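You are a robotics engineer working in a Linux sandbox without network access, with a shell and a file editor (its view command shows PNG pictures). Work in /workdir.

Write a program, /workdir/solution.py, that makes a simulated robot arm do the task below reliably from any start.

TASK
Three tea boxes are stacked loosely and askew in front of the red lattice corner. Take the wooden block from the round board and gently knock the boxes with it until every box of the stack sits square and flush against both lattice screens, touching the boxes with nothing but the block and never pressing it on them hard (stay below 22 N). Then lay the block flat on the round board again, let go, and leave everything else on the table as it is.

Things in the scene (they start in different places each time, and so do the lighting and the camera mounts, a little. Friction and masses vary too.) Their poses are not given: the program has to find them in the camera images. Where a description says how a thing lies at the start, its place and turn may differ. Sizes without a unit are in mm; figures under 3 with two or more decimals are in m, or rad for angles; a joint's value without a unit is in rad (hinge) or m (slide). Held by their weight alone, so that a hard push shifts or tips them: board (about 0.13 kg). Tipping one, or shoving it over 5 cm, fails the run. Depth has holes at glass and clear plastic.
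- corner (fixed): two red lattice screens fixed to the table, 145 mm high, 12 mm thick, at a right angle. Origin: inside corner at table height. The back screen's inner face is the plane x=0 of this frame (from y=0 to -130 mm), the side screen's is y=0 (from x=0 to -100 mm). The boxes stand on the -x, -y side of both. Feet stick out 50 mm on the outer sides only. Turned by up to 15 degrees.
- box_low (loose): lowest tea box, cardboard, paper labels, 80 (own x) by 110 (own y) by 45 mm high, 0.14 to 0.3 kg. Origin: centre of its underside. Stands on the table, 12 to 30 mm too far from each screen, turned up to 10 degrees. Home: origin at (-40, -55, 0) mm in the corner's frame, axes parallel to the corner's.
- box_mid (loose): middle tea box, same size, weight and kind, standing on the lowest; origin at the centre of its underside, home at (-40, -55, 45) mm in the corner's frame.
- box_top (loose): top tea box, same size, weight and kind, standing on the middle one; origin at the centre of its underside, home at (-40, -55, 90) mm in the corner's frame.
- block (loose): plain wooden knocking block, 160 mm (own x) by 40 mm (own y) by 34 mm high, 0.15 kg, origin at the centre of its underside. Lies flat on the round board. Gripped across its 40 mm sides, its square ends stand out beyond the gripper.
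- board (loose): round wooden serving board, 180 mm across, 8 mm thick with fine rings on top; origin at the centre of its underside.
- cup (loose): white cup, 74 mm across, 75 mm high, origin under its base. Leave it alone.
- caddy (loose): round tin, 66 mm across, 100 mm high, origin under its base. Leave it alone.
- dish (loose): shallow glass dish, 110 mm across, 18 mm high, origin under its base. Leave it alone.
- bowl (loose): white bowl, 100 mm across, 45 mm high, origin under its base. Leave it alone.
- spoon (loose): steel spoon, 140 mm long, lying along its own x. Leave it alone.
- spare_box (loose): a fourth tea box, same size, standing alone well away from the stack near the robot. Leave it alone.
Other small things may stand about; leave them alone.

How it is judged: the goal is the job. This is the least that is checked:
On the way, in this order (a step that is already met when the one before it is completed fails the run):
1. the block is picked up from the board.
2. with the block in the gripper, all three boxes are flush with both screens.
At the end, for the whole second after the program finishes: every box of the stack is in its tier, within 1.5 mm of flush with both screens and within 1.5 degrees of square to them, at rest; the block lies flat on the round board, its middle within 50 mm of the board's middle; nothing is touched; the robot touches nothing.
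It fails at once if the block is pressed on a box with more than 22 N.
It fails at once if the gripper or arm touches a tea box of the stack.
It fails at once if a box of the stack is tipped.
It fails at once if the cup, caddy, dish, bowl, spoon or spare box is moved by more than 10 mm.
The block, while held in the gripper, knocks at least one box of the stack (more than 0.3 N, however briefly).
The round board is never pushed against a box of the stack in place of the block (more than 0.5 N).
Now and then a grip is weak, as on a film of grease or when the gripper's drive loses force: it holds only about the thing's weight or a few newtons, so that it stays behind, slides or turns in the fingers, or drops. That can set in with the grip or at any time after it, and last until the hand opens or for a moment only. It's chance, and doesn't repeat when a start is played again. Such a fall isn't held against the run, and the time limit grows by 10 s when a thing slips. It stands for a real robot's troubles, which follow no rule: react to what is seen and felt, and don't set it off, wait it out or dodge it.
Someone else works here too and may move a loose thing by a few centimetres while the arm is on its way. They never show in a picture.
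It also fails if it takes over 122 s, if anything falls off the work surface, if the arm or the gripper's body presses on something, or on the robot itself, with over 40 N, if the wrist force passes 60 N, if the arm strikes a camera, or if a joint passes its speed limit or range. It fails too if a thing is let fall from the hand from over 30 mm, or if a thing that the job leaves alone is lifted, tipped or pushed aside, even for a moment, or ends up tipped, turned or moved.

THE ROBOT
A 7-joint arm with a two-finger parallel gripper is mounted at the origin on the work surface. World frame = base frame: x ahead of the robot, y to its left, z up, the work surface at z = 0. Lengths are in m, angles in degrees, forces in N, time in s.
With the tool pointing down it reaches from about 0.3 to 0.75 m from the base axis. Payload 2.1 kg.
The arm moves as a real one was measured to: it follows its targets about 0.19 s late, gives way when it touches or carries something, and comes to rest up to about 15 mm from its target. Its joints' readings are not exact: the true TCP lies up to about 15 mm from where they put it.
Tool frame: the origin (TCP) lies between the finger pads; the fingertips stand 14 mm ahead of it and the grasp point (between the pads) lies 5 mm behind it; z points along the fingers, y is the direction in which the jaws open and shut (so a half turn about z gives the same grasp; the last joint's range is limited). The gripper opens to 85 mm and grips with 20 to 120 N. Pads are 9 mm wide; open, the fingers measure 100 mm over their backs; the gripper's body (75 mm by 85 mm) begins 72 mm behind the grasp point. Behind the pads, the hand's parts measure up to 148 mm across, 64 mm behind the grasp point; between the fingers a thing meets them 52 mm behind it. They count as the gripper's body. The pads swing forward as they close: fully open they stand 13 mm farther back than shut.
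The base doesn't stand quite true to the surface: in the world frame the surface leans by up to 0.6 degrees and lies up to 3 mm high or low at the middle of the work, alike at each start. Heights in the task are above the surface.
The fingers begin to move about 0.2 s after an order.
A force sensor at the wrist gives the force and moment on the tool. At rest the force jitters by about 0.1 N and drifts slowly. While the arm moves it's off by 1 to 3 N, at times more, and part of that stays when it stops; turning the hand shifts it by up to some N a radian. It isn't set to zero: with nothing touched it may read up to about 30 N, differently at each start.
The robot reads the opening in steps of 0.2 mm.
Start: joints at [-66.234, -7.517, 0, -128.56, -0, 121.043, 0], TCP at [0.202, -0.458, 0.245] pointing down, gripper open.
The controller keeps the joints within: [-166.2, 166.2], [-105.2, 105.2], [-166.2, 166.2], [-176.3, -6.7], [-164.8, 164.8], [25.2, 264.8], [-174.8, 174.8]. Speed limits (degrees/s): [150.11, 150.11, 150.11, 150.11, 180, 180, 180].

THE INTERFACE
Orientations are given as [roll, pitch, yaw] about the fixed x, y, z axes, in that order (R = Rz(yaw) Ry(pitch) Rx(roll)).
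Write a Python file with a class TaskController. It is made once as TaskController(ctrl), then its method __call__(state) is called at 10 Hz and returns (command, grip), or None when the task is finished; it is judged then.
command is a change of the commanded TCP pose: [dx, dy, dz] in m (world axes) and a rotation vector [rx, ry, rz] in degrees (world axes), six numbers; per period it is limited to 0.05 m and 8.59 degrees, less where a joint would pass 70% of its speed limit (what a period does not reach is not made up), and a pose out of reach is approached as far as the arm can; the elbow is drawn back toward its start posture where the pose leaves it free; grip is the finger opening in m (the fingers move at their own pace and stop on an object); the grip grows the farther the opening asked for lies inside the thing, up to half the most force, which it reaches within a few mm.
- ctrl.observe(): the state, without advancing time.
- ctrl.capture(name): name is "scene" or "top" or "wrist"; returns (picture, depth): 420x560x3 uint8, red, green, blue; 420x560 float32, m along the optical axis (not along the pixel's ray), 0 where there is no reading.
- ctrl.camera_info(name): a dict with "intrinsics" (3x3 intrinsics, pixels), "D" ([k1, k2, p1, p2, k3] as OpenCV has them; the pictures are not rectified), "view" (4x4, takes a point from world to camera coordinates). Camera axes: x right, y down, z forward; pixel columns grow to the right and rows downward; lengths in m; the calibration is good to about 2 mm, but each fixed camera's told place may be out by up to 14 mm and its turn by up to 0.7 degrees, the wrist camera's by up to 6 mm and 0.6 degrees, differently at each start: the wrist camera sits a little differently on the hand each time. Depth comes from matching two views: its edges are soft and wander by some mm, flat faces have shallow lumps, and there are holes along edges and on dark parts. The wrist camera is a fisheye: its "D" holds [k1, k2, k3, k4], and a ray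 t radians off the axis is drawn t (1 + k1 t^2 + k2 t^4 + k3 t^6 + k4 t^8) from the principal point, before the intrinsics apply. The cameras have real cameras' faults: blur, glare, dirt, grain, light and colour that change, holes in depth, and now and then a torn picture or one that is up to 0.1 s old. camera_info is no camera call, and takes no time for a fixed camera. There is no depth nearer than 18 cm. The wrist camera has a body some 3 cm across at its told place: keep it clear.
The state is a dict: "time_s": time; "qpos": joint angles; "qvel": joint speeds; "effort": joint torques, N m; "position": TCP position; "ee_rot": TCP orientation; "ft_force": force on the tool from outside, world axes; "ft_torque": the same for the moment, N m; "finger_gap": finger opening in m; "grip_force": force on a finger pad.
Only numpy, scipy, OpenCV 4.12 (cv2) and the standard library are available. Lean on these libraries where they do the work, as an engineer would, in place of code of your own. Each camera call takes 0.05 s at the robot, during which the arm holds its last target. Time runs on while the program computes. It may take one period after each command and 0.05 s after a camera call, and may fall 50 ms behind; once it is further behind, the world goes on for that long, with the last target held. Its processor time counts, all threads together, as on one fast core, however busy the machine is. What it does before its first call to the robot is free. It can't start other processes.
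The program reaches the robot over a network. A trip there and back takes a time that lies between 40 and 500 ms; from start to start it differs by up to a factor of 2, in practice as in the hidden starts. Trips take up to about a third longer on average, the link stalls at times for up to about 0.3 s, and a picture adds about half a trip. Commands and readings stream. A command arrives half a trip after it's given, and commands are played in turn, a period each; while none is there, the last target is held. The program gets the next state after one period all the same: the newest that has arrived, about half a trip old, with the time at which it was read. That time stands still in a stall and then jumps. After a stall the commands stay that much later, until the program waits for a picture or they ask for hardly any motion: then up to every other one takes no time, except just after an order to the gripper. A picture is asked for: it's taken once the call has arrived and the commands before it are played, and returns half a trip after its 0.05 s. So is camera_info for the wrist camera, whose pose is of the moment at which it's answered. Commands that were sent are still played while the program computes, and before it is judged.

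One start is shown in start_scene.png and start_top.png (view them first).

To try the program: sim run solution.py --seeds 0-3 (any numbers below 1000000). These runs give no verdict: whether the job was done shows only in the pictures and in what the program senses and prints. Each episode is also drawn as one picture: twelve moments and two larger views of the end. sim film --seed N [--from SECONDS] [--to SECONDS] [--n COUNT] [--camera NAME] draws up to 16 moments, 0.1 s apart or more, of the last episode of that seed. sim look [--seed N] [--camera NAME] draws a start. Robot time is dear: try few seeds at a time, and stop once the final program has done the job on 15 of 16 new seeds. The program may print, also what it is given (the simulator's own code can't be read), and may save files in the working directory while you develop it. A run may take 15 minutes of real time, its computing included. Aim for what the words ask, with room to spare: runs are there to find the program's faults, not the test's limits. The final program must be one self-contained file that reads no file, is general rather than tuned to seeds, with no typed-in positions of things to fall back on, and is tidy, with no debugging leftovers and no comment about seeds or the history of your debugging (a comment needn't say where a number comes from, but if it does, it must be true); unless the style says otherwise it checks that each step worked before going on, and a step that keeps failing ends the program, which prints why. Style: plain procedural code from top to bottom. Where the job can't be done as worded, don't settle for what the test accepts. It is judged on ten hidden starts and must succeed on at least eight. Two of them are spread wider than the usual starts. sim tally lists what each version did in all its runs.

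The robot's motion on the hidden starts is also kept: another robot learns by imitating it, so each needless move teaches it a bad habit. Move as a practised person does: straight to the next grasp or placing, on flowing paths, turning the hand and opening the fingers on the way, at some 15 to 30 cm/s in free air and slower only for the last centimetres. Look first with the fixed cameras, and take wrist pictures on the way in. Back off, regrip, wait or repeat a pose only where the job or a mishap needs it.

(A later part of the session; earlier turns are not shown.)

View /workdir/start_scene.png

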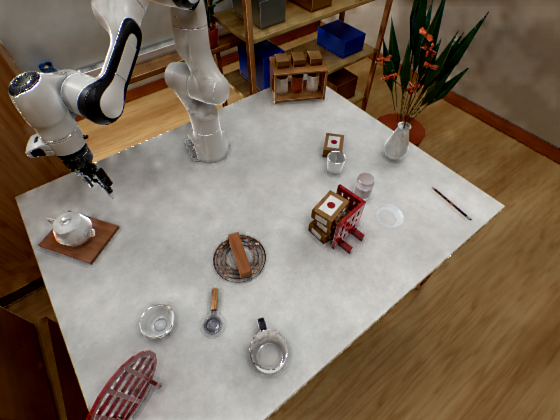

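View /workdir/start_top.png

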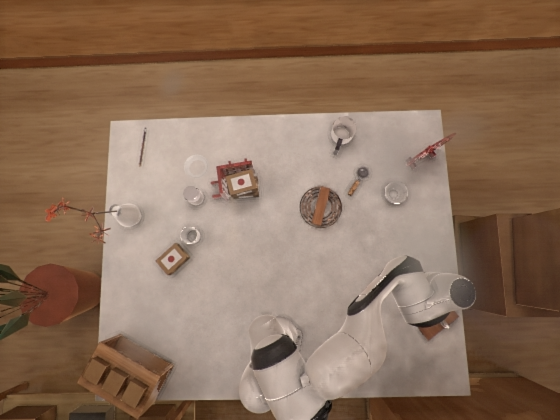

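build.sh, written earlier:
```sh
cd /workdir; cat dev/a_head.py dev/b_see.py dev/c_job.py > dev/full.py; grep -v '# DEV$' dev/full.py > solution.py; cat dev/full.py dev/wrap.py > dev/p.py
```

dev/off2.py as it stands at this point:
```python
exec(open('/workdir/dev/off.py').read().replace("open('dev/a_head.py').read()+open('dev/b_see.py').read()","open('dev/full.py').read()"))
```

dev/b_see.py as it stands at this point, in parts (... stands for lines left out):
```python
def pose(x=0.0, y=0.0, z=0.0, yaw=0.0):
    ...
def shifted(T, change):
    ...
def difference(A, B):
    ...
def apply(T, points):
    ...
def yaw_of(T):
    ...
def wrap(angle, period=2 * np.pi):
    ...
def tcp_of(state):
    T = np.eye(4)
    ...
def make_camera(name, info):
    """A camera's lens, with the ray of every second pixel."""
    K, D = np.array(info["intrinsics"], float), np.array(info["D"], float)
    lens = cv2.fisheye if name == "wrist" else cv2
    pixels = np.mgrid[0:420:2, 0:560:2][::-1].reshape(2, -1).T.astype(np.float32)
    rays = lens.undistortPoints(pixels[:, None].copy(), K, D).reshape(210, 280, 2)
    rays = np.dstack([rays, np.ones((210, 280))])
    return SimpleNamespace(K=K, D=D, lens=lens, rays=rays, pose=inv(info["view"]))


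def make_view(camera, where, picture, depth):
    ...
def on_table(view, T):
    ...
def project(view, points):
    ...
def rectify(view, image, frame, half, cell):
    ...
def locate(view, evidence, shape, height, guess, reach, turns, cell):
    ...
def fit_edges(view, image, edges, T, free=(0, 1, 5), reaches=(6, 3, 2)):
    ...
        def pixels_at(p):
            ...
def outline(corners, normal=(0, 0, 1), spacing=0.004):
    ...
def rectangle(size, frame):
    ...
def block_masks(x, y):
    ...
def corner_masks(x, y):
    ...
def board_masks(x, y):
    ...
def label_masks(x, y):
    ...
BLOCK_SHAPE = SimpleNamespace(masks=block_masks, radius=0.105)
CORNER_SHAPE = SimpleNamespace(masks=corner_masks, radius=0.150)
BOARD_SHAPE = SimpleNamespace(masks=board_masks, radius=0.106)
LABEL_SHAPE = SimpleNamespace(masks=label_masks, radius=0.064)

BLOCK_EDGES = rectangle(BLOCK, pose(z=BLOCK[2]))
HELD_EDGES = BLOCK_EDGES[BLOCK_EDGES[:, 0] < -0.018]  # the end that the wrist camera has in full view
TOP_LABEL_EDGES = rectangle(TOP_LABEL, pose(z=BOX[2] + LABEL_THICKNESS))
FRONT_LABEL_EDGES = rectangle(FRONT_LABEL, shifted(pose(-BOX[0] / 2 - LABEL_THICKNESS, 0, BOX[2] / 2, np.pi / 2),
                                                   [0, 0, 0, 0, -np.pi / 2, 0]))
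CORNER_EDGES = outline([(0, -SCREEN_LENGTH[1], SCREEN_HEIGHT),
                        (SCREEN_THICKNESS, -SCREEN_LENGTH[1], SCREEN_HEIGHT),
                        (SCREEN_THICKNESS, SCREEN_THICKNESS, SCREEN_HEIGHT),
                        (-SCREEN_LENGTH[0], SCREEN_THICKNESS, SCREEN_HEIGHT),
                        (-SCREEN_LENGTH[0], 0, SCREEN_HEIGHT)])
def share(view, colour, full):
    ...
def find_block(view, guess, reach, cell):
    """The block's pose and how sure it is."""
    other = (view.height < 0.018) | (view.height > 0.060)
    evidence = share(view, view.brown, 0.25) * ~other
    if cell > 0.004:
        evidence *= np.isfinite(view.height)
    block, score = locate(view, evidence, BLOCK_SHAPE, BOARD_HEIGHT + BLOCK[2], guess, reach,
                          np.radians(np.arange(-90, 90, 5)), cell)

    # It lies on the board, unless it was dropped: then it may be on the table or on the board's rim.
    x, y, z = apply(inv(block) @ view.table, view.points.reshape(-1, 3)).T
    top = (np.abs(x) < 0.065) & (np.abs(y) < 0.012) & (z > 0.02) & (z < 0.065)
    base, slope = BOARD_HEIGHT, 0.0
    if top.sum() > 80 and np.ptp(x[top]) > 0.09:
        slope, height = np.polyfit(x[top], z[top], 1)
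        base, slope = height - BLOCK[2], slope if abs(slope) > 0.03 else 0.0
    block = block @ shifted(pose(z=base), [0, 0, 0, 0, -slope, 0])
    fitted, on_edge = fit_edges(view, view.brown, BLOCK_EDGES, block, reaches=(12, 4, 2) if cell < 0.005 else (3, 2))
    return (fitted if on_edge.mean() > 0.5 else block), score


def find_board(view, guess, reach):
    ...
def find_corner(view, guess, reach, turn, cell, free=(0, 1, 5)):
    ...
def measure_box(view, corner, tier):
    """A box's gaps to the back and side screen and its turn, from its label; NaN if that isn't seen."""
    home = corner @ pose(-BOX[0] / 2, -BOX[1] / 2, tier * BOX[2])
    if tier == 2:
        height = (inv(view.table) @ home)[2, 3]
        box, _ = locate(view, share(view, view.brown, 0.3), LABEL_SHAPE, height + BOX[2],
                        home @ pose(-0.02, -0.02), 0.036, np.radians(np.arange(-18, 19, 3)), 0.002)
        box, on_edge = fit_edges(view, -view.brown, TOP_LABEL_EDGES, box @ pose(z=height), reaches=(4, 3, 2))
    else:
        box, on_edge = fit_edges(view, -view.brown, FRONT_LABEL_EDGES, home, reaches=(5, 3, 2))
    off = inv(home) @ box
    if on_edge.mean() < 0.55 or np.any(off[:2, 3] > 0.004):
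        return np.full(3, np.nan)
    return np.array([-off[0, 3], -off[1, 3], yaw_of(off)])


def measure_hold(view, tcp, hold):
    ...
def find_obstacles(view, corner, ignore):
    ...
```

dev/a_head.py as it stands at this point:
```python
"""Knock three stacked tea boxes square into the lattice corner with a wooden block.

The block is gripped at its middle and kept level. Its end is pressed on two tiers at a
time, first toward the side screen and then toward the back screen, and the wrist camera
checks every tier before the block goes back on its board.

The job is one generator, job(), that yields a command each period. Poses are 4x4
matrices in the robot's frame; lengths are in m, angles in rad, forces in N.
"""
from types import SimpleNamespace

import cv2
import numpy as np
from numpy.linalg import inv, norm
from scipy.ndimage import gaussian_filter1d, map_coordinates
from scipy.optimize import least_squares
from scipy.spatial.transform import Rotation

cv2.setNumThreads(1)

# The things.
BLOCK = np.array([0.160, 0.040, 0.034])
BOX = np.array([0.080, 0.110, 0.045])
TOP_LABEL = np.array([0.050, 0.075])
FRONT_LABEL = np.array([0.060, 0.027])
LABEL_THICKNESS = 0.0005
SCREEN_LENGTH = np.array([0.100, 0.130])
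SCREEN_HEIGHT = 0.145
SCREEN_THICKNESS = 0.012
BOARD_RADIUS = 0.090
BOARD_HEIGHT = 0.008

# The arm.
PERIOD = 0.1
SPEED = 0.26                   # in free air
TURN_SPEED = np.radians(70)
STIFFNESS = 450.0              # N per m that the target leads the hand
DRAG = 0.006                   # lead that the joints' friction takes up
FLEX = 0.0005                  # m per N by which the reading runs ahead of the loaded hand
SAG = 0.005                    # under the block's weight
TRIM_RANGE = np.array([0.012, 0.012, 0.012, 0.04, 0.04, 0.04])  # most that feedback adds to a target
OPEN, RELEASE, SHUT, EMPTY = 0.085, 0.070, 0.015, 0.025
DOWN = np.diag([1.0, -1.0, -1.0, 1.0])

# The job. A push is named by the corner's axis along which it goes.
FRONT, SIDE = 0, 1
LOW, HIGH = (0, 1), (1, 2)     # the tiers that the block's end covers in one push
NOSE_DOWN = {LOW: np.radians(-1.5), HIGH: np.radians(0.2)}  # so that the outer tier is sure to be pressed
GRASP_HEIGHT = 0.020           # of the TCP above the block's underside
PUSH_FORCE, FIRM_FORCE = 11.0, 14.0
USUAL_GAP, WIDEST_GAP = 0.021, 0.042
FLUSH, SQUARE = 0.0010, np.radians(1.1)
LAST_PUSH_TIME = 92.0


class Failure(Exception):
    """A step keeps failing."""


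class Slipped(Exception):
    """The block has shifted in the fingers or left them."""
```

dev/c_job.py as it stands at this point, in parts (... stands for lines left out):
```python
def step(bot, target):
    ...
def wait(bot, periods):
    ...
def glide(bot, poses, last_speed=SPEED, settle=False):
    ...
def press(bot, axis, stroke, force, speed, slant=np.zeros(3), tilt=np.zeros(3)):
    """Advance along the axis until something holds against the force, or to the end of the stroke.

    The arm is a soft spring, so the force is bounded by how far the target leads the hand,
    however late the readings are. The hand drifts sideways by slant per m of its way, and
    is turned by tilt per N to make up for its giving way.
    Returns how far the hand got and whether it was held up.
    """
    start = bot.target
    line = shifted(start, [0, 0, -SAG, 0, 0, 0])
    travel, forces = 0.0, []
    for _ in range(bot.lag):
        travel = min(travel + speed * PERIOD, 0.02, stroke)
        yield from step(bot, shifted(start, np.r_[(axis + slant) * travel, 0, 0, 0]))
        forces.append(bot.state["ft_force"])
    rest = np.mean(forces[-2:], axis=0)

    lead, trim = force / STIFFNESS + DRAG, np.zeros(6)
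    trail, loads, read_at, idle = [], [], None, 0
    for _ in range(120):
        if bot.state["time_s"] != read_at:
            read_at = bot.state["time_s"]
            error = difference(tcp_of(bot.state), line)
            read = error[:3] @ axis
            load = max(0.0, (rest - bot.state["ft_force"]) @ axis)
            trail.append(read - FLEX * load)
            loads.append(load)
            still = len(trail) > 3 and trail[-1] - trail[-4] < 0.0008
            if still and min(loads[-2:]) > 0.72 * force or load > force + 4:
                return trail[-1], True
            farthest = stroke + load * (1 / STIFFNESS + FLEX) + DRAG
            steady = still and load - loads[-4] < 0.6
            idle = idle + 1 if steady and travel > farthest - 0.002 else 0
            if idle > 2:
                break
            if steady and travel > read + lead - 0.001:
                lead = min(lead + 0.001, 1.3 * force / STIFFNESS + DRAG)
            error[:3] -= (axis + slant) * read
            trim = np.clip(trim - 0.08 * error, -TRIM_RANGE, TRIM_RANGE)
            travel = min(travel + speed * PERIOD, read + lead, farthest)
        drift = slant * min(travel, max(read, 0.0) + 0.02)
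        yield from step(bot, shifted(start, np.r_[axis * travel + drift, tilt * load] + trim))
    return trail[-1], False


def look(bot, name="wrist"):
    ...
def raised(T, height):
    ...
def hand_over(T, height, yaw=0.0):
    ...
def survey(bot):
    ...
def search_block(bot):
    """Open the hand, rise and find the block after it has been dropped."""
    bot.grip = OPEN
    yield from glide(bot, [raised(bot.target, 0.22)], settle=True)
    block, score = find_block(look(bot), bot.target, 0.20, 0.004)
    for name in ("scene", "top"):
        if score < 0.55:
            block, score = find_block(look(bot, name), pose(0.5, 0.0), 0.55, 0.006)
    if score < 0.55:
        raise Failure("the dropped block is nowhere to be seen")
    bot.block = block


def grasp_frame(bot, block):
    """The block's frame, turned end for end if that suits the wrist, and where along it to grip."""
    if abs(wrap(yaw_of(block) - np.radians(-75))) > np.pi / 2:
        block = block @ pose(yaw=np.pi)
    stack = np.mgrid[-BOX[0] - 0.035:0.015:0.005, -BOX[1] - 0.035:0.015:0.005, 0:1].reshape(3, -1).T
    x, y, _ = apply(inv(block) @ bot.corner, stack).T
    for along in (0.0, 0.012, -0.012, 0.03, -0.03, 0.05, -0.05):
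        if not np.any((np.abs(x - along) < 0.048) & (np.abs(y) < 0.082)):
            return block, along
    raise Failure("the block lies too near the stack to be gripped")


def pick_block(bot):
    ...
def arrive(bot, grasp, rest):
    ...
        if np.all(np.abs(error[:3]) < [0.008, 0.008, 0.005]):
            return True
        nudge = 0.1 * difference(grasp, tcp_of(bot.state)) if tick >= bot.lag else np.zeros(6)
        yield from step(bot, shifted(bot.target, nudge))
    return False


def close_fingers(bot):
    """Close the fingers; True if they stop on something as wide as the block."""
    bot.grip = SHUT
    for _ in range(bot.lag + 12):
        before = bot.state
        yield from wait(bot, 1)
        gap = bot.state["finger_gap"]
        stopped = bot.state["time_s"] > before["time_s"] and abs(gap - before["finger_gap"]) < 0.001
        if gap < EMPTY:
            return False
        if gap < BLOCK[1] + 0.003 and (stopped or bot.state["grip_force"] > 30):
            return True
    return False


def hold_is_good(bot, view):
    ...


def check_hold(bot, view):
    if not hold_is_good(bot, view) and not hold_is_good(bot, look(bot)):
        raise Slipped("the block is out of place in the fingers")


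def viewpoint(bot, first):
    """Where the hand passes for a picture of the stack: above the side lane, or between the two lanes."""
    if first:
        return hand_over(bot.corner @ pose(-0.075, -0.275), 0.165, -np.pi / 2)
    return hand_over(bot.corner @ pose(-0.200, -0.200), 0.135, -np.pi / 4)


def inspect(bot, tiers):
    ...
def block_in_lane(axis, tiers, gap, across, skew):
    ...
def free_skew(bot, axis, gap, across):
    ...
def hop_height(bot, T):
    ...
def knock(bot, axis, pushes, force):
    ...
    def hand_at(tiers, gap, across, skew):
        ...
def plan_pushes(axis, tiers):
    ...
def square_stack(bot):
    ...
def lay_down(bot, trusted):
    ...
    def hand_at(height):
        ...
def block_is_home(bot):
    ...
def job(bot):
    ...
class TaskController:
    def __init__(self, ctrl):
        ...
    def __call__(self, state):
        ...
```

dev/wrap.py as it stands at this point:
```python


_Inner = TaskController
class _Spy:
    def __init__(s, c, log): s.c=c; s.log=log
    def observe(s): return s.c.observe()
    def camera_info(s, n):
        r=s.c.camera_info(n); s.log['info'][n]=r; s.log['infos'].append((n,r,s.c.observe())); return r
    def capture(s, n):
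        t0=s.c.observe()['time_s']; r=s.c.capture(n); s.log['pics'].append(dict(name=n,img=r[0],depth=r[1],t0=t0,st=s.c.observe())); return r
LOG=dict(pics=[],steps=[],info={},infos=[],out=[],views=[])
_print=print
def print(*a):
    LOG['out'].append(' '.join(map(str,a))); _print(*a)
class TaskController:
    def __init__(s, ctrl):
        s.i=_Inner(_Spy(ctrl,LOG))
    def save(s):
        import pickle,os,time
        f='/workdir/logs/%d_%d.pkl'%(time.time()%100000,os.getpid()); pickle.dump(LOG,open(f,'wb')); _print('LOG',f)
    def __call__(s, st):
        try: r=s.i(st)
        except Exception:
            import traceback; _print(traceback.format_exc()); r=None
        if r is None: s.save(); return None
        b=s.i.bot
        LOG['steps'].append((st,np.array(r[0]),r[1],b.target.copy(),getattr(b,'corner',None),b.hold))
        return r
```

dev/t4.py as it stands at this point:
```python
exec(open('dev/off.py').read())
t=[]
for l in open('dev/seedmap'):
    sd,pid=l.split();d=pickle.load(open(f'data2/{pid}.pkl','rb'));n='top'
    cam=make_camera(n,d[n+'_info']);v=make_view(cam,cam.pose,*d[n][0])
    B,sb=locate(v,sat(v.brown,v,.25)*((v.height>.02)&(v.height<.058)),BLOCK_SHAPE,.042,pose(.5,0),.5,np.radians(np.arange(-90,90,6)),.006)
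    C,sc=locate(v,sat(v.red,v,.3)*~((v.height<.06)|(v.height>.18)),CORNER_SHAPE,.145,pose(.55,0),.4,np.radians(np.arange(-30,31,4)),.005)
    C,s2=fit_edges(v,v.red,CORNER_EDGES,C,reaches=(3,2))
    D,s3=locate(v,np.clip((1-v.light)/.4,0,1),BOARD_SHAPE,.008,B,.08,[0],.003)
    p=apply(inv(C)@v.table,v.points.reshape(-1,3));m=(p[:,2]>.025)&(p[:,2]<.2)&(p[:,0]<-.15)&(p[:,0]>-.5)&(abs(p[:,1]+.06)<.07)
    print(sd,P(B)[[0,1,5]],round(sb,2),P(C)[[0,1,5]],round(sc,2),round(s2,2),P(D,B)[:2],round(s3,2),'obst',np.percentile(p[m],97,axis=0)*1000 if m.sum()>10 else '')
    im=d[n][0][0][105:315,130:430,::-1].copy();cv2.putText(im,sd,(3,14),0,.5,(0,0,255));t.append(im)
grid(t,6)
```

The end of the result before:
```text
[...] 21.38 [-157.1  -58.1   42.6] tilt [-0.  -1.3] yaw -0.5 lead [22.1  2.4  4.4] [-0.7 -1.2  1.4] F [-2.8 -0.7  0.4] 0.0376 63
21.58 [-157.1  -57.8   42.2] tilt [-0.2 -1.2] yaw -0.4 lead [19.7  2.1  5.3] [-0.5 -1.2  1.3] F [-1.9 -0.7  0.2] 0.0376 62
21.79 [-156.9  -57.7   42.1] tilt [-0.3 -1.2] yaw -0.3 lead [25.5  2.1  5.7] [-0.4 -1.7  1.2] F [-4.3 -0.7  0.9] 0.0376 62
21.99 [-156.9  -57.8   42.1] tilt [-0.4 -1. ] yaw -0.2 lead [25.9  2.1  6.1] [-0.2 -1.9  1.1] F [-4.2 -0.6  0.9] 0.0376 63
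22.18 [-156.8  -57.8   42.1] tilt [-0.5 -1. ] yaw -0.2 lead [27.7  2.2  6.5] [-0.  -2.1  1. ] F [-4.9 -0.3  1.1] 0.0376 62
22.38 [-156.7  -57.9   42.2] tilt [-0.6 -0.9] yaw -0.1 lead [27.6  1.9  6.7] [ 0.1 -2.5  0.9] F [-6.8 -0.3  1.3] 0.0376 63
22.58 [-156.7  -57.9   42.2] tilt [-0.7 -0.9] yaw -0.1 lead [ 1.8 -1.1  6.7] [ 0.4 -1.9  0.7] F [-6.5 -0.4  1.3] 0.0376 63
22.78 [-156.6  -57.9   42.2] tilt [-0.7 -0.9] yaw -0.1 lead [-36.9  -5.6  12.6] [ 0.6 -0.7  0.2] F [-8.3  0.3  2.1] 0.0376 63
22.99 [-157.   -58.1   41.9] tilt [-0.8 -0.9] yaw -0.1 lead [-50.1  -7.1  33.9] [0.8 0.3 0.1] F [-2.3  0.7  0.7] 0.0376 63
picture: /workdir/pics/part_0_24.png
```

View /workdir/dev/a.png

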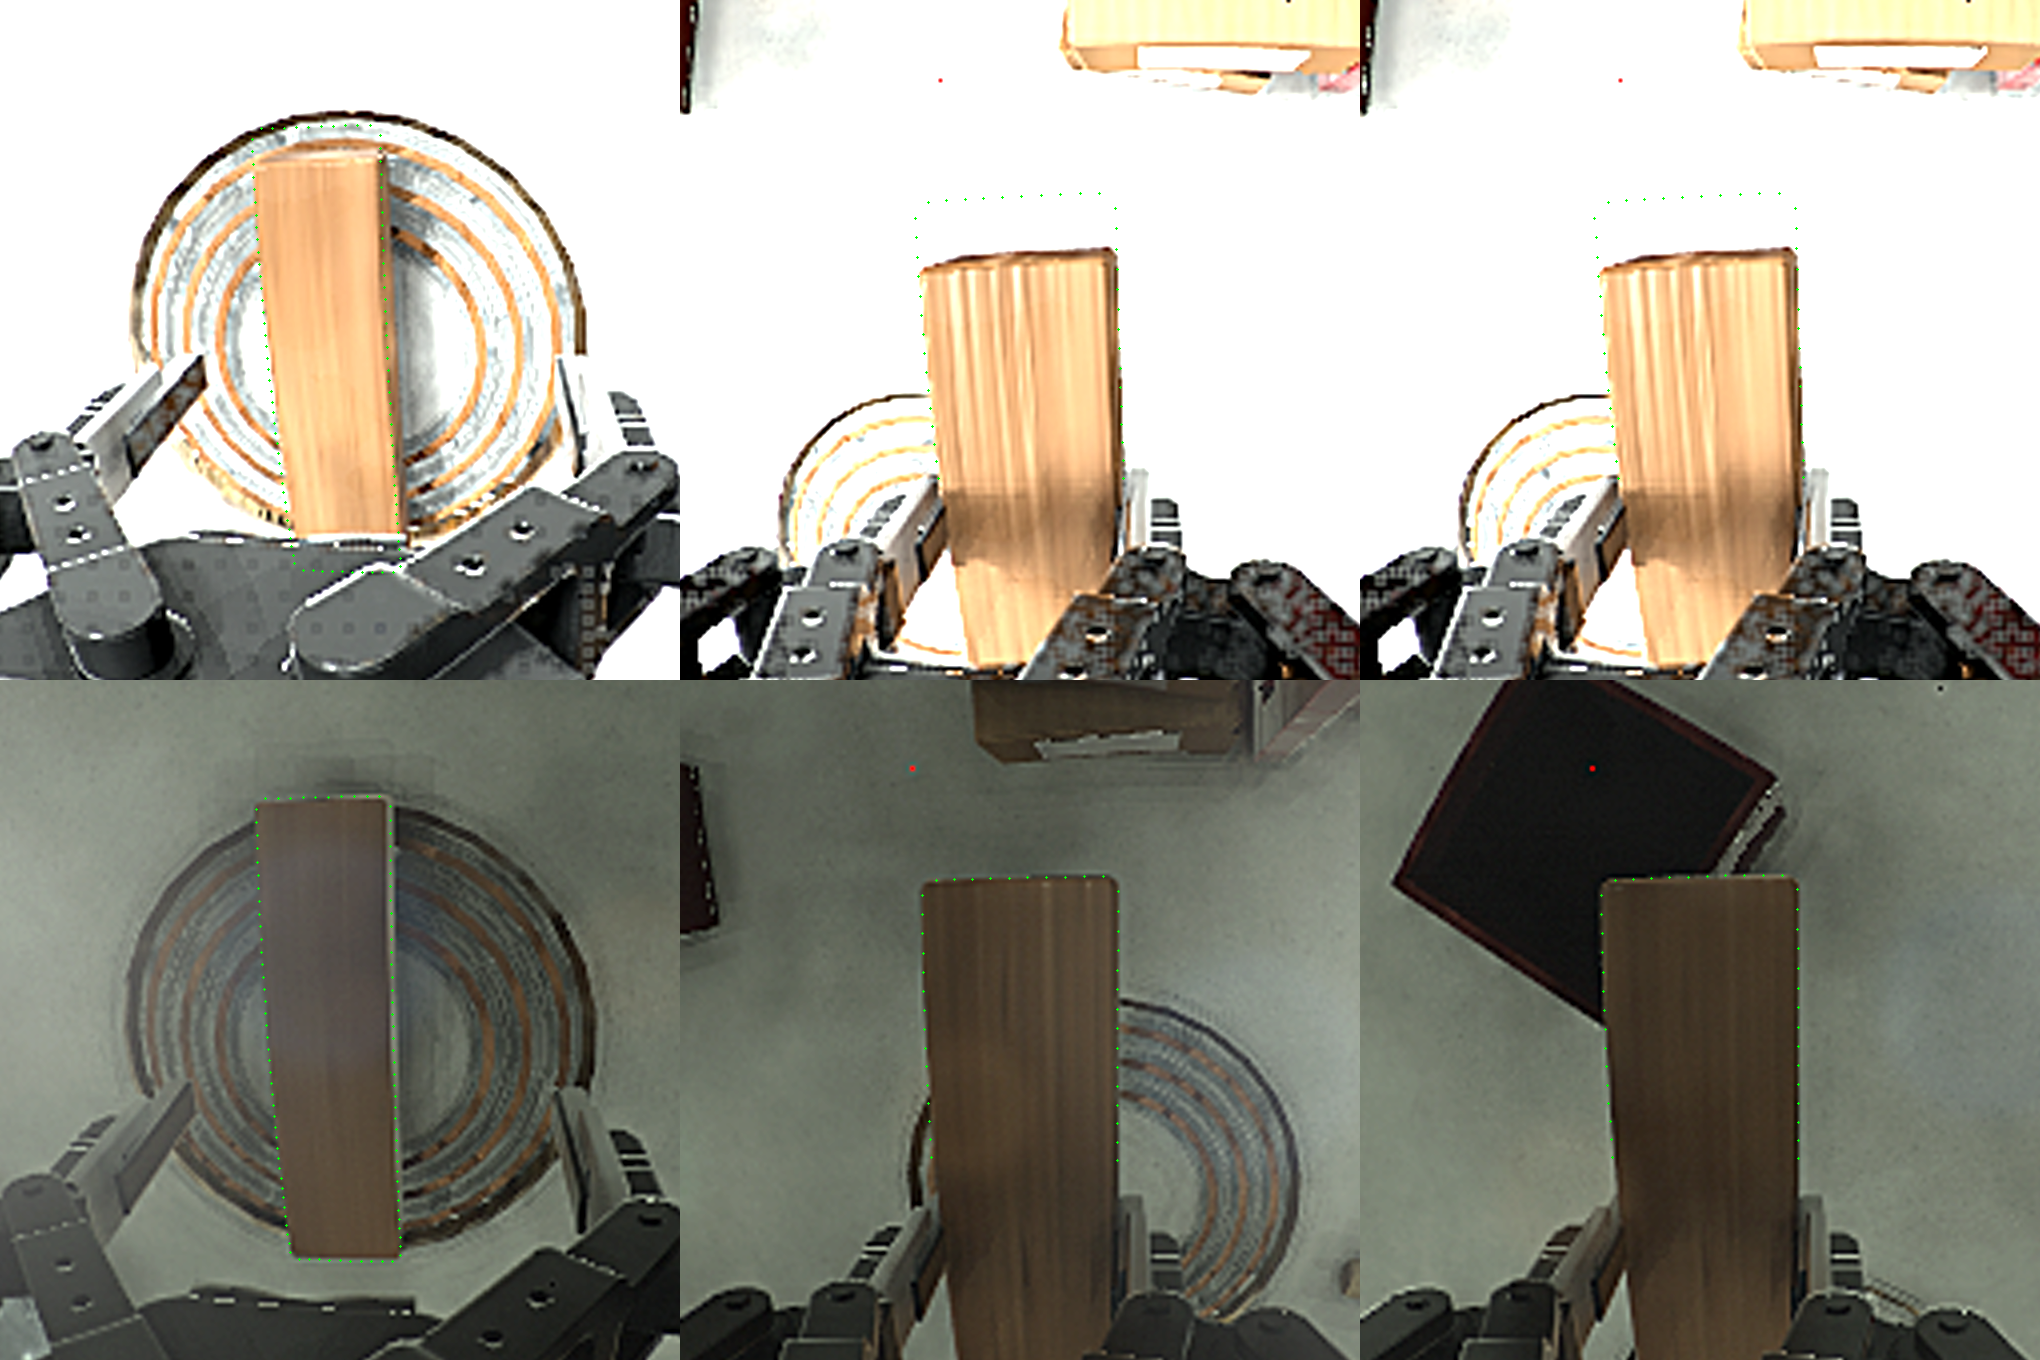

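```bash
cd /workdir; python3 - <<'E'
s=open('dev/b_see.py').read()
s=s.replace("return SimpleNamespace(K=K, D=D, lens=lens, rays=rays, pose=inv(info[\"view\"]))","return SimpleNamespace(K=K, D=D, lens=lens, rays=rays, pose=inv(info[\"view\"]), on_wrist=name == \"wrist\")")
a=s.index('    other = (view.height < 0.018)');b=s.index("    block, score = locate(view, evidence")
s=s[:a]+'''    wooden = share(view, view.brown, 0.25)
    evidence = (0.5 + 0.5 * wooden) * ((view.height > 0.018) & (view.height < 0.060))
    if view.camera.on_wrist:
        # Where depth is missing the colour decides; the dark hand hides things and counts neither way.
        evidence = np.where(np.isnan(view.height), np.maximum(wooden, 0.5 * (view.light < 0.5)), evidence)
'''+s[b:]
s=s.replace("reaches=(12, 4, 2) if cell < 0.005 else (3, 2))","\n                                reaches=(6, 3, 2) if view.camera.on_wrist else (3, 2))").replace("block, \n","block,\n")
s=s.replace("pose(z=BOX[2] + LABEL_THICKNESS)","pose(z=BOX[2])").replace("-BOX[0] / 2 - LABEL_THICKNESS","-BOX[0] / 2")
open('dev/b_see.py','w').write(s)

s=open('dev/a_head.py').read()
s=s.replace("LABEL_THICKNESS = 0.0005\n","").replace("PUSH_FORCE, FIRM_FORCE = 11.0, 14.0","PUSH_FORCE, FIRM_FORCE = 11.0, 15.0").replace("FLUSH, SQUARE = 0.0010, np.radians(1.1)","FLUSH, SQUARE = 0.0009, np.radians(1.0)").replace("92.0","85.0")
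open('dev/a_head.py','w').write(s)

s=open('dev/c_job.py').read()
a=s.index("def press");b=s.index("def look")
s=s[:a]+'''def press(bot, axis, stroke, force_at, slant=np.zeros(3), tilt=np.zeros(3)):
    """Advance along the axis until something holds against force_at(way), or to the end of the stroke.

    The arm is a soft spring, so the force is bounded by how far the target leads the hand,
    however late the readings are. The hand drifts sideways by slant per m of its way, and
    is turned by tilt per N to make up for its giving way.
    Returns how far the hand got and whether it was held up.
    """
    start = bot.target
    line = shifted(start, [0, 0, -SAG, 0, 0, 0])
    travel, forces = 0.0, []
    for _ in range(bot.lag):
        travel = min(travel + PRESS_SPEED * PERIOD, 0.02, stroke)
        yield from step(bot, shifted(start, np.r_[(axis + slant) * travel, 0, 0, 0]))
        forces.append(bot.state["ft_force"])
    rest = np.mean(forces[-2:], axis=0)

    trim, extra, idle, read_at = np.zeros(6), 0.0, 0, None
    ways, loads = [], []
    for _ in range(120):
        if bot.state["time_s"] != read_at:
            read_at = bot.state["time_s"]
            error = difference(tcp_of(bot.state), line)
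            read = error[:3] @ axis
            load = max(0.0, (rest - bot.state["ft_force"]) @ axis)
            ways.append(read - FLEX * load)
            loads.append(load)
            still = len(ways) > 3 and ways[-1] - ways[-4] < 0.0008
            steady = still and load - loads[-4] < 0.6
            force = force_at(ways[-1], still)
            if (still and min(loads[-2:]) > 0.75 * force) or load > FIRM_FORCE + 1:
                return ways[-1], True
            strongest = read + force / STIFFNESS + DRAG + extra
            farthest = stroke + load * (1 / STIFFNESS + FLEX) + DRAG
            idle = idle + 1 if steady and travel > farthest - 0.002 else 0
            if idle > 2:
                break
            if steady and travel > strongest - 0.001:
                extra = min(extra + 0.001, 0.008)
            error[:3] -= (axis + slant) * read
            trim = np.clip(trim - 0.08 * error, -TRIM_RANGE, TRIM_RANGE)
            travel = min(travel + PRESS_SPEED * PERIOD, strongest, farthest)
        drift = slant * min(travel, max(read, 0.0) + 0.02)
        yield from step(bot, shifted(start, np.r_[axis * travel + drift, tilt * load] + trim))
    return ways[-1], False


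'''+s[b:]
s=s.replace("def press(bot, axis, stroke, force_at, slant","def press(bot, axis, stroke, force, due=0.0, slant")
s=s.replace("holds against force_at(way), or to the end of the stroke.\n","holds against the force, or to the end of the stroke.\n")
s=s.replace("    however late the readings are. The hand drifts sideways by slant per m of its way, and\n    is turned by tilt per N to make up for its giving way.\n","    however late the readings are. What holds the hand up before it has gone the way that is\n    due is taken for friction and pressed more firmly. The hand drifts sideways by slant per m\n    of its way, and is turned by tilt per N to make up for its giving way.\n")
s=s.replace("            force = force_at(ways[-1], still)\n","            if still and ways[-1] < due and load > 0.5 * force:\n                force = FIRM_FORCE\n")

a=s.index("def grasp_frame")
s=s[:a]+'''def near_stack(bot, T):
    return norm((inv(bot.corner) @ T)[:2, 3] + BOX[:2] / 2) < 0.22


def grasp_frame(bot, block):
    """The block's frame, turned end for end if that suits the wrist, and where along it to grip."""
    if abs(wrap(yaw_of(block) - np.radians(-75))) > np.pi / 2:
        block = block @ pose(yaw=np.pi)
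    stack = np.mgrid[-BOX[0] - 0.035:0.015:0.005, -BOX[1] - 0.035:0.015:0.005, 0:1].reshape(3, -1).T
    x, y, _ = apply(inv(block) @ bot.corner, stack).T
    for along in (0.0, 0.012, -0.012, 0.03, -0.03, 0.05, -0.05):
        if not np.any((np.abs(x - along) < 0.048) & (np.abs(y) < 0.082)):
            return block, along
    raise Failure("the block lies too near the stack to be gripped")


def pick_block(bot):
    """Come down on the block, with a wrist picture on the way, and grip it."""
    bot.grip = OPEN
    for attempt in range(5):
        block, along = grasp_frame(bot, bot.block)
        crowded = near_stack(bot, block)
        hover = hand_over(block @ pose(along + 0.008), 0.19 if crowded else 0.11)
        back = difference(bot.target, hover)
        arc = [shifted(hover, back * [0.25, 0.25, 0, 0.1, 0.1, 0.1] + [0, 0, 0.05, 0, 0, 0])]
        yield from glide(bot, arc * bool(norm(back[:2]) > 0.12) + [hover], settle=True)
        found, score = find_block(look(bot), block, 0.10, 0.003)
        print('  block', (found[:3, 3] * 1000).round(1), round(score, 2), 'moved', ((found - block)[:2, 3] * 1000).round(), 't', bot.state['time_s'])  # DEV
        if score < BLOCK_SEEN:
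            if attempt:
                yield from search_block(bot)
            continue
        bot.block = found
        block, along = grasp_frame(bot, found)
        grasp, low, above = (hand_over(block @ pose(along), height) for height in
                             (GRASP_HEIGHT, GRASP_HEIGHT + 0.015, 0.15 if crowded else 0.062))
        change = difference(grasp, hover)
        if norm(change[:2]) > 0.07 or abs(change[5]) > 0.6:
            continue

        rest = bot.state["ft_force"][2]
        yield from glide(bot, [above, low, grasp], 0.07)
        if (yield from arrive(bot, grasp, rest)) and (yield from close_fingers(bot)):
            # The pads centre the block and square it, all but its pitch.
            hold = inv(tcp_of(bot.state)) @ block
            pitch = np.arctan2(hold[2, 0], hold[0, 0])
            bot.hold = shifted(pose(hold[0, 3], 0, hold[2, 3]) @ DOWN, [0, 0, 0, 0, -pitch, 0])
            bot.hold_tilt = None
            print('  grasp', (hold[:3, 3] * 1000).round(1), np.degrees(pitch).round(1), bot.state['finger_gap'], 't', bot.state['time_s'])  # DEV
            return
        print("The grasp missed; looking again.")
        bot.grip = OPEN
        yield from wait(bot, 4)
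        yield from glide(bot, [above])
    raise Failure("the block could not be gripped")


def arrive(bot, grasp, rest):
    """Wait until the hand is at the grasp, nudging it there; False if it has come down on something."""
    for tick in range(bot.lag + 15):
        if bot.state["ft_force"][2] - rest > 5.0:
            return False
        error = difference(grasp, tcp_of(bot.state))
        if norm(error[:2]) < 0.010 and abs(error[2]) < 0.005:
            return True
        yield from step(bot, shifted(bot.target, 0.1 * error * (tick >= bot.lag)))
    return False


'''+s[s.index("def close_fingers"):s.index("def viewpoint")]+'''def clear_of_things(bot, T):
    """The hand's pose T, raised as far as the block needs to pass over the things near it."""
    place = (inv(bot.corner) @ T)[:2, 3]
    heights = np.sort(bot.obstacles[norm(bot.obstacles[:, :2] - place, axis=1) < 0.13, 2])
    return raised(T, bot.corner[2, 3] + heights[-3] + GRASP_HEIGHT + 0.03) if len(heights) > 3 else T


def viewpoint(bot, axis):
    """Where the hand passes on its way to a lane: above the side lane, or between the two lanes."""
    if axis == SIDE:
        return clear_of_things(bot, hand_over(bot.corner @ pose(-0.085, -0.280), 0.165, -np.pi / 2))
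    return clear_of_things(bot, hand_over(bot.corner @ pose(-0.200, -0.200), 0.135, -np.pi / 4))


def inspect(bot, axis, tiers):
    """From the viewpoint for an axis: place the corner anew, check the grip and measure some of the boxes."""
    for _ in range(3):
        view = look(bot)
        corner, seen = find_corner(view, bot.corner, 0.06, 9, 0.003, free=(0, 1, 2, 5))
        if seen > 0.6:
            break
        yield from glide(bot, [shifted(bot.target, [-0.015, -0.015, 0.015, 0, 0, 0.1])], settle=True)
    else:
        raise Failure("the wrist camera doesn't show the corner")
    print('  corner', (difference(corner, bot.corner)[:3] * 1000).round(1), np.degrees(difference(corner, bot.corner)[3:]).round(1), seen.round(2), 't', bot.state['time_s'])  # DEV
    # The arm's and the camera's errors turn with the hand, so each lane keeps the sighting made for it.
    bot.corner = bot.corner_for[axis] = corner
    bot.obstacles = np.r_[bot.obstacles, find_obstacles(view, corner, tcp_of(bot.state))]
    boxes = np.array([measure_box(view, corner, tier) for tier in tiers])
    print('  boxes', (boxes * [1000, 1000, 57.3]).round(2).tolist())  # DEV
    check_hold(bot, view)
    return boxes


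def block_in_lane(axis, tiers, gap, aside, skew):
    """The block's pose in the corner's frame when its leading end is a gap short of the boxes' home.

    It is aimed at boxes that stand aside from the other screen by so much. With a skew it
    bears on an upright edge, and its tail is swung toward the open side of the stack.
    """
    handed = 1 if axis == FRONT else -1
    across = -BOX[1 - axis] / 2 - aside - 0.002 - SLANT[axis] * gap
    nose = pose(*np.roll([-BOX[axis] - gap, across], axis), tiers[1] * BOX[2] + 0.002,
                axis * np.pi / 2 + handed * skew)
    nose = nose @ shifted(np.eye(4), [0, 0, 0, 0, NOSE_DOWN[tiers], 0])
    return nose @ pose(-BLOCK[0] / 2, handed * np.sign(skew) * BLOCK[1] / 2, -BLOCK[2] / 2, axis * np.pi)


def free_skew(bot, axis, gap, aside):
    """The least skew at which the block's tail keeps clear of other things."""
    for margin in (0.014, 0.005):
        for skew in np.radians([0, 15, -12, 25, -20, 35]):
            hits = 0
            for along in (gap, gap / 2, 0.0):
                x, y, z = apply(inv(block_in_lane(axis, LOW, along, aside, skew)), bot.obstacles).T
                beside = np.maximum(np.abs(x) - BLOCK[0] / 2, np.abs(y) - BLOCK[1] / 2 - 0.004)
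                hits += np.sum((beside < margin) & (z > -0.005))
            if hits < 3:
                return skew
    raise Failure("there is no room for the block beside the stack")


def knock(bot, axis, pushes):
    """Push the boxes against one screen, two tiers at a time, and leave for the next picture."""
    corner = bot.corner_for[axis]
    forward, slant = corner[:3, axis], SLANT[axis] * corner[:3, 1 - axis]
    # The hand dips its nose under load, the more so when it pushes away from the robot's base.
    outward = forward[:2] @ corner[:2, 3] / norm(corner[:2, 3])
    tilt = np.cross(forward, corner[:3, 2]) * np.radians(0.08 + 0.11 * outward ** 2)

    def hand_at(tiers, gap):
        return corner @ block_in_lane(axis, tiers, gap, aside, skew) @ inv(bot.hold)

    last, screen = None, -0.005    # the last push, and how far past their home the boxes must at least go
    while pushes:
        tiers = pushes[0]
        widest = np.nan_to_num(bot.gaps[:, axis], nan=WIDEST_GAP + 0.005 * bot.rounds)
        gap = max(widest.max(), 0.008) + 0.014
        aside = np.nan_to_num(bot.gaps[list(tiers), 1 - axis], nan=USUAL_GAP).mean()
        if last is None:
            skew = free_skew(bot, axis, gap, aside)
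        entry = clear_of_things(bot, hand_at(tiers, gap)) if last is None else hand_at(last, gap)
        yield from glide(bot, [entry, hand_at(tiers, gap)], 0.15)

        # Should the block slide back in the fingers, the hand must stop short of the top box.
        room = (0.040 if tiers == LOW else 0.052) - 0.02 * abs(skew) - widest[2]
        for beyond in (min(room, 0.012), 0.022):
            bot.way_out = [hand_at(tiers, gap)]
            way, held = yield from press(bot, forward, gap + beyond, FIRM_FORCE if bot.rounds else PUSH_FORCE,
                                         gap + screen, slant, tilt)
            print('  push', axis, tiers, 'skew', np.degrees(skew).round(), 'gap', round(gap * 1000), 'past', round((way - gap) * 1000, 1), held, 't', bot.state['time_s'])  # DEV
            if held:
                break
            gap += 0.028 - way
            yield from glide(bot, [hand_at(tiers, gap)], 0.15, settle=True)
            bot.way_out = []
            check_hold(bot, look(bot))
        else:
            raise Slipped("the block meets no resistance at the screen")
        short = gap - way
        bot.gaps[list(tiers), axis] = 0.0 if short < 0.010 else short
        last, screen = pushes.pop(0), -short - 0.0005

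    bot.plan.pop(0)
    out, bot.way_out = hand_at(last, max(short, 0.0) + 0.025), []
    yield from glide(bot, [out, clear_of_things(bot, out), viewpoint(bot, FRONT)], settle=True)


def plan_pushes(axis, tiers):
    """The pushes that reach the given tiers.

    From the side the top goes first, so that nothing overhangs the hand afterwards. From
    the front, where the stack is narrow and tips more easily, the bottom goes first.
    """
    pushes = [LOW] * (0 in tiers or 2 not in tiers) + [HIGH] * (2 in tiers)
    return axis, pushes if axis == FRONT else pushes[::-1]


def square_stack(bot):
    """Lift the block, knock the boxes home and go on until a picture shows every tier flush."""
    axis = bot.plan[0][0] if bot.plan else FRONT
    goal = viewpoint(bot, axis)
    lift = shifted(bot.target, [0, 0, 0.05, 0, 0, 0])
    onward = raised(shifted(lift, 0.25 * difference(goal, lift)), 0.125)
    if near_stack(bot, lift):
        lift, onward = raised(lift, 0.20), raised(goal, 0.20)
    yield from glide(bot, [lift, clear_of_things(bot, onward), goal], settle=True)

    while True:
        if bot.plan:
            bot.gaps[2] = (yield from inspect(bot, axis, [2]))[0, :2]
        else:
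            boxes = yield from inspect(bot, axis, [0, 1, 2])
            bot.gaps = boxes[:, :2].copy()
            off = ~(bot.gaps < FLUSH)
            off[2, FRONT] |= abs(boxes[2, 2]) > SQUARE
            if not off.any():
                print("All three boxes are flush and square.")
                return
            print("Not flush yet; gaps to the back and side screen in mm:", np.round(bot.gaps * 1000, 1).tolist())
            bot.rounds += 1
            if bot.rounds > 3 or bot.state["time_s"] > LAST_PUSH_TIME:
                print("Giving up on the boxes: they could not be seen to sit flush. Putting the block back.")
                return
            bot.plan = [plan_pushes(k, np.flatnonzero(off[:, k])) for k in (SIDE, FRONT) if off[:, k].any()]
            if bot.rounds == 3:
                raise Slipped("the block may sit askew in the fingers")
        yield from knock(bot, *bot.plan[0])
        axis = FRONT


def lay_down(bot, trusted):
    """Lay the block on the board and let go. If its hold isn't trusted, feel for the board from higher up."""
    yaw = np.clip(yaw_of(bot.target), np.radians(-120), np.radians(-30))

    def hand_at(height):
        return bot.board @ pose(z=BOARD_HEIGHT + height, yaw=yaw - yaw_of(bot.board)) @ inv(bot.hold)

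    way, bot.way_out = bot.way_out, []
    leave = way[-1] if way else bot.target
    leave = clear_of_things(bot, raised(leave, 0.13 if trusted else 0.20 if near_stack(bot, leave) else 0.15))
    yield from glide(bot, way + [leave, clear_of_things(bot, hand_at(0.09))], settle=True)
    for _ in range(3):
        view = look(bot)
        board, score = find_board(view, bot.board, 0.08)
        print('  board', ((board - bot.board)[:3, 3] * 1000).round(), round(score, 2), 't', bot.state['time_s'])  # DEV
        if score > BOARD_SEEN:
            bot.board = board
            break
    else:
        raise Failure("the wrist camera doesn't show the board")

    trusted = trusted and hold_is_good(bot, view)
    height = 0.014 if trusted else 0.05
    yield from glide(bot, [hand_at(height + 0.02), hand_at(height)], 0.12)
    way, held = yield from press(bot, -bot.board[:3, 2], height + 0.015, 4.0 if trusted else 7.0)
    print('  down', round((way - height) * 1000, 1), held, 't', bot.state['time_s'])  # DEV
    if not held:
        print("The board wasn't felt, but the block is down at its level.")
    resting = tcp_of(bot.state)
    bot.block, bot.hold, bot.grip = resting @ bot.hold, None, RELEASE
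    yield from step(bot, shifted(bot.target, [0, 0, resting[2, 3] - bot.target[2, 3], 0, 0, 0]))
    for _ in range(bot.lag + 15):
        if bot.state["finger_gap"] > BLOCK[1] + 0.004:
            return
        yield from wait(bot, 1)
    raise Failure("the fingers don't open")


def block_is_home(bot):
    """Lift the hand away and see that the block lies on the middle of the board."""
    yield from glide(bot, [shifted(bot.target, [0, 0, 0.10, 0, 0, 0])])
    for _ in range(2):
        view = look(bot)
        block, score = find_block(view, bot.block, 0.08, 0.003)
        board, board_score = find_board(view, bot.board, 0.05)
        print('  home', round(norm((block - board)[:2, 3]) * 1000), round(score, 2), round(board_score, 2), 't', bot.state['time_s'])  # DEV
        if score > BLOCK_SEEN and board_score > BOARD_SEEN:
            bot.block, bot.board = block, board
            return norm((block - board)[:2, 3]) < 0.035
    return False


def job(bot):
    asked = bot.state["time_s"]
    wrist = bot.ctrl.camera_info("wrist")
    trip = bot.ctrl.observe()["time_s"] - asked    # the reading is half a trip old, so this is about half a trip
    bot.lag = int(np.clip(round((2 * trip + 0.27) / PERIOD), 5, 9))    # periods until a command shows in the readings
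    print('  trip', trip, bot.lag)  # DEV
    bot.mount = inv(tcp_of(bot.state)) @ inv(wrist["view"])
    bot.cameras = {name: make_camera(name, bot.ctrl.camera_info(name)) for name in ("top", "scene")}
    bot.cameras["wrist"] = make_camera("wrist", wrist)
    survey(bot)

    squared = False
    for _ in range(6):
        try:
            if bot.hold is not None:
                yield from lay_down(bot, trusted=False)
            yield from pick_block(bot)
            if not squared or near_stack(bot, bot.block):
                yield from square_stack(bot)
                squared = True
            yield from lay_down(bot, trusted=True)
            if (yield from block_is_home(bot)):
                print("The block is back on its board.")
                return
            print("The block isn't on the middle of the board; picking it up again.")
        except Slipped as slip:
            print(f"At {bot.state['time_s']:.1f} s {slip}; gripping it anew.")
            if bot.hold is None:
                yield from search_block(bot)
    raise Failure("the block keeps slipping or missing its place")


'''+s[s.index("class TaskController"):]
s=s.replace('''    """Open the hand, rise and find the block after it has been dropped."""
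    bot.grip = OPEN
    yield from glide(bot, [raised(bot.target, 0.22)], settle=True)
''','''    """Rise and find the block after it has been lost."""
    way, bot.way_out = bot.way_out, []
    yield from glide(bot, way + [raised(way[-1] if way else bot.target, 0.22)], settle=True)
    bot.grip = OPEN
''').replace("score < 0.55","score < BLOCK_SEEN")
s=s.replace("            rounds=0, ","            corner_for={},                   # the corner's pose as sighted for each axis\n            rounds=0, ")
open('dev/c_job.py','w').write(s)
s=open('dev/a_head.py').read()
s=s.replace("TURN_SPEED","PRESS_SPEED = 0.045            # toward a contact\nTURN_SPEED").replace("GRASP_HEIGHT =","SLANT = {FRONT: 0.16, SIDE: 0.10}  # sideways drift of a push, which keeps the boxes at the other screen\nGRASP_HEIGHT =").replace("LAST_PUSH_TIME","BLOCK_SEEN, BOARD_SEEN = 0.5, 0.25   # least scores of a sighting\nLAST_PUSH_TIME")
open('dev/a_head.py','w').write(s)

s=open('dev/wrap.py').read()
s=s.replace("        b=s.i.bot\n","""        b=s.i.bot
        if FAULT:
            kind,t0,val=FAULT; t=st['time_s']
            if not hasattr(s,'ph'): s.ph=0
            if s.ph==0 and t>=t0 and b.hold is not None: s.ph=1; s.t1=t; _print('INJECT',FAULT,t)
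            if s.ph==1:
                if b.grip>.05 or (kind=='drop' and t>s.t1+.3): s.ph=2
                else: r=(r[0],val)
""").replace("_print=print","_print=print\nFAULT=None")
open('dev/wrap.py','w').write(s)
E
sh dev/build.sh; cat > dev/t10.py <<'E'
exec(open('dev/t8.py').read())
for f in sorted(glob.glob('logs/14[678]*')):
    L=pickle.load(open(f,'rb'));p,v,C,H=next(views(L));b,s=find_block(v,tcp_of(p['st']),.1,.003);print(f,P(b,tcp_of(p['st'])@DOWN)[:3],round(s,2),fit_edges(v,v.brown,BLOCK_EDGES,b,reaches=(2,))[1].mean().round(2))
r=[]
for l in open('dev/seedmap'):
    sd,pid=l.split();d=pickle.load(open(f'data2/{pid}.pkl','rb'));o=[]
    for n in ('top','scene'):
        cam=make_camera(n,d[n+'_info']);v=make_view(cam,cam.pose,*d[n][0]);b,s=find_block(v,pose(.5),.55,.006);c,sc=find_corner(v,pose(.5),.45,27,.005);o+=[b,s,c,sc]
    print(sd,round(o[1],2),round(o[5],2),(o[0]-o[4])[:2,3]*1000,round(o[3],2),round(o[7],2),(o[2]-o[6])[:2,3]*1000,round(np.degrees(yaw_of(o[2])-yaw_of(o[6]))))
E
python3 dev/t10.py
```

```text
logs/14628_16606.pkl [  6.2   5.6 -93.9] 0.89 0.88
logs/14630_16607.pkl [ 23.4 -13.2 -98.1] 0.73 0.87
logs/14631_16605.pkl [ -0.3 -22.5 -94.4] 0.91 0.7
logs/14653_16604.pkl [ -3.4  36.3 -95.8] 0.84 0.88
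logs/14756_20170.pkl [ 28.9 -15.3 -95.1] 0.84 0.96
logs/14762_20167.pkl [ 17.8  13.1 -95. ] 0.86 0.95
logs/14763_20168.pkl [ 19.1 -27.4 -93.1] 0.9 0.87
logs/14769_20169.pkl [ 29.2 -30.8 -95.5] 0.67 0.5
logs/14799_21648.pkl [ 20.1 -21.3 -94.8] 0.87 0.96
logs/14807_22341.pkl [ 11.6  -1.6 -94.4] 0.85 0.97
logs/14812_21941.pkl [ 12.7 -15.3 -95.8] 0.77 0.84
logs/14813_21971.pkl [ 18.1 -19.  -90. ] 0.77 0.96
8 0.85 0.86 [-19.3  -1.9] 1.0 1.0 [-13.2   1.4] 0
9 0.91 0.84 [13.1 -1.1] 0.97 1.0 [20.4 -3. ] 0
10 0.87 0.7 [-10.8  -9.7] 0.97 1.0 [-7.9 -9.2] 0
11 0.86 0.8 [-17.   11.5] 0.97 0.59 [-37.8  16.1] -1
12 0.85 0.83 [-7.2 14.1] 0.96 1.0 [-3.7 13.5] 0
13 0.83 0.8 [14.2  8.2] 0.96 0.55 [-23.5  14.1] 0
14 0.85 0.85 [0.9 2.8] 1.0 0.96 [3.  2.6] 0
15 0.81 0.75 [-1.7  5. ] 0.96 0.55 [-56.1  16.8] 3
16 0.85 0.87 [-13.9 -24.2] 0.96 0.93 [-12.7 -25.7] 1
17 0.83 0.84 [-41.   18.7] 0.97 1.0 [-21.8  10.1] 0
18 0.83 0.85 [-16.3   5.7] 1.0 0.71 [-48.9  12.8] 0
19 0.87 0.79 [4.5 9.9] 1.0 0.58 [-31.5  22. ] -2
20 0.87 0.87 [-20.    4.1] 1.0 0.29 [-18.6 -10.4] -26
21 0.86 0.66 [ 8.8 15.6] 0.94 1.0 [12.1 16.8] 1
22 0.79 0.88 [  7.3 -10.9] 1.0 0.59 [ -4. -13.] 0
23 0.81 0.76 [ -4.  -12.4] 0.99 0.58 [-36.9 -15.6] -3
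24 0.85 0.9 [-14.9  19.9] 0.99 0.62 [-44.9  17. ] -1
25 0.86 0.85 [-6.2  2.5] 1.0 1.0 [-8.9  4.3] 1
26 0.83 0.76 [-32.4   4.4] 0.99 1.0 [-10.7  -9.1] -1
27 0.84 0.89 [ -5.2 -13.1] 0.99 1.0 [ -2.1 -10.6] 0
28 0.85 0.87 [ 3.9 -1.7] 0.99 0.59 [-41.2  11.7] 1
29 0.9 0.71 [-15.4  13. ] 0.96 1.0 [-19.2  11.7] 1
30 0.88 0.75 [-32.7  -5.7] 0.99 0.99 [-25.5  -5.6] 1
31 0.87 0.87 [4.5 6. ] 0.97 0.54 [6.6 8.5] -1
32 0.86 0.89 [-11.8  33.8] 1.0 0.58 [-27.3  31. ] -1
33 0.84 0.85 [-16.4   6.4] 0.99 0.54 [-42.4   6.9] 0
34 0.73 0.85 [-12.5  -8.4] 0.93 0.99 [-1.5 -5.6] 0
35 0.87 0.85 [-2.9 16. ] 1.0 0.99 [-3.7 18.7] 1
36 0.84 0.84 [-15.9 -17.6] 0.96 0.57 [-30.3 -12.3] 0
37 0.84 0.81 [-5.5 -5.7] 1.0 0.41 [-32.1  -6.3] -4
38 0.87 0.81 [ 2.2 25.7] 0.99 0.97 [21.  22.6] 0
39 0.77 0.87 [-14.6  -6.6] 0.96 0.68 [-44.5  -1.8] -2
```

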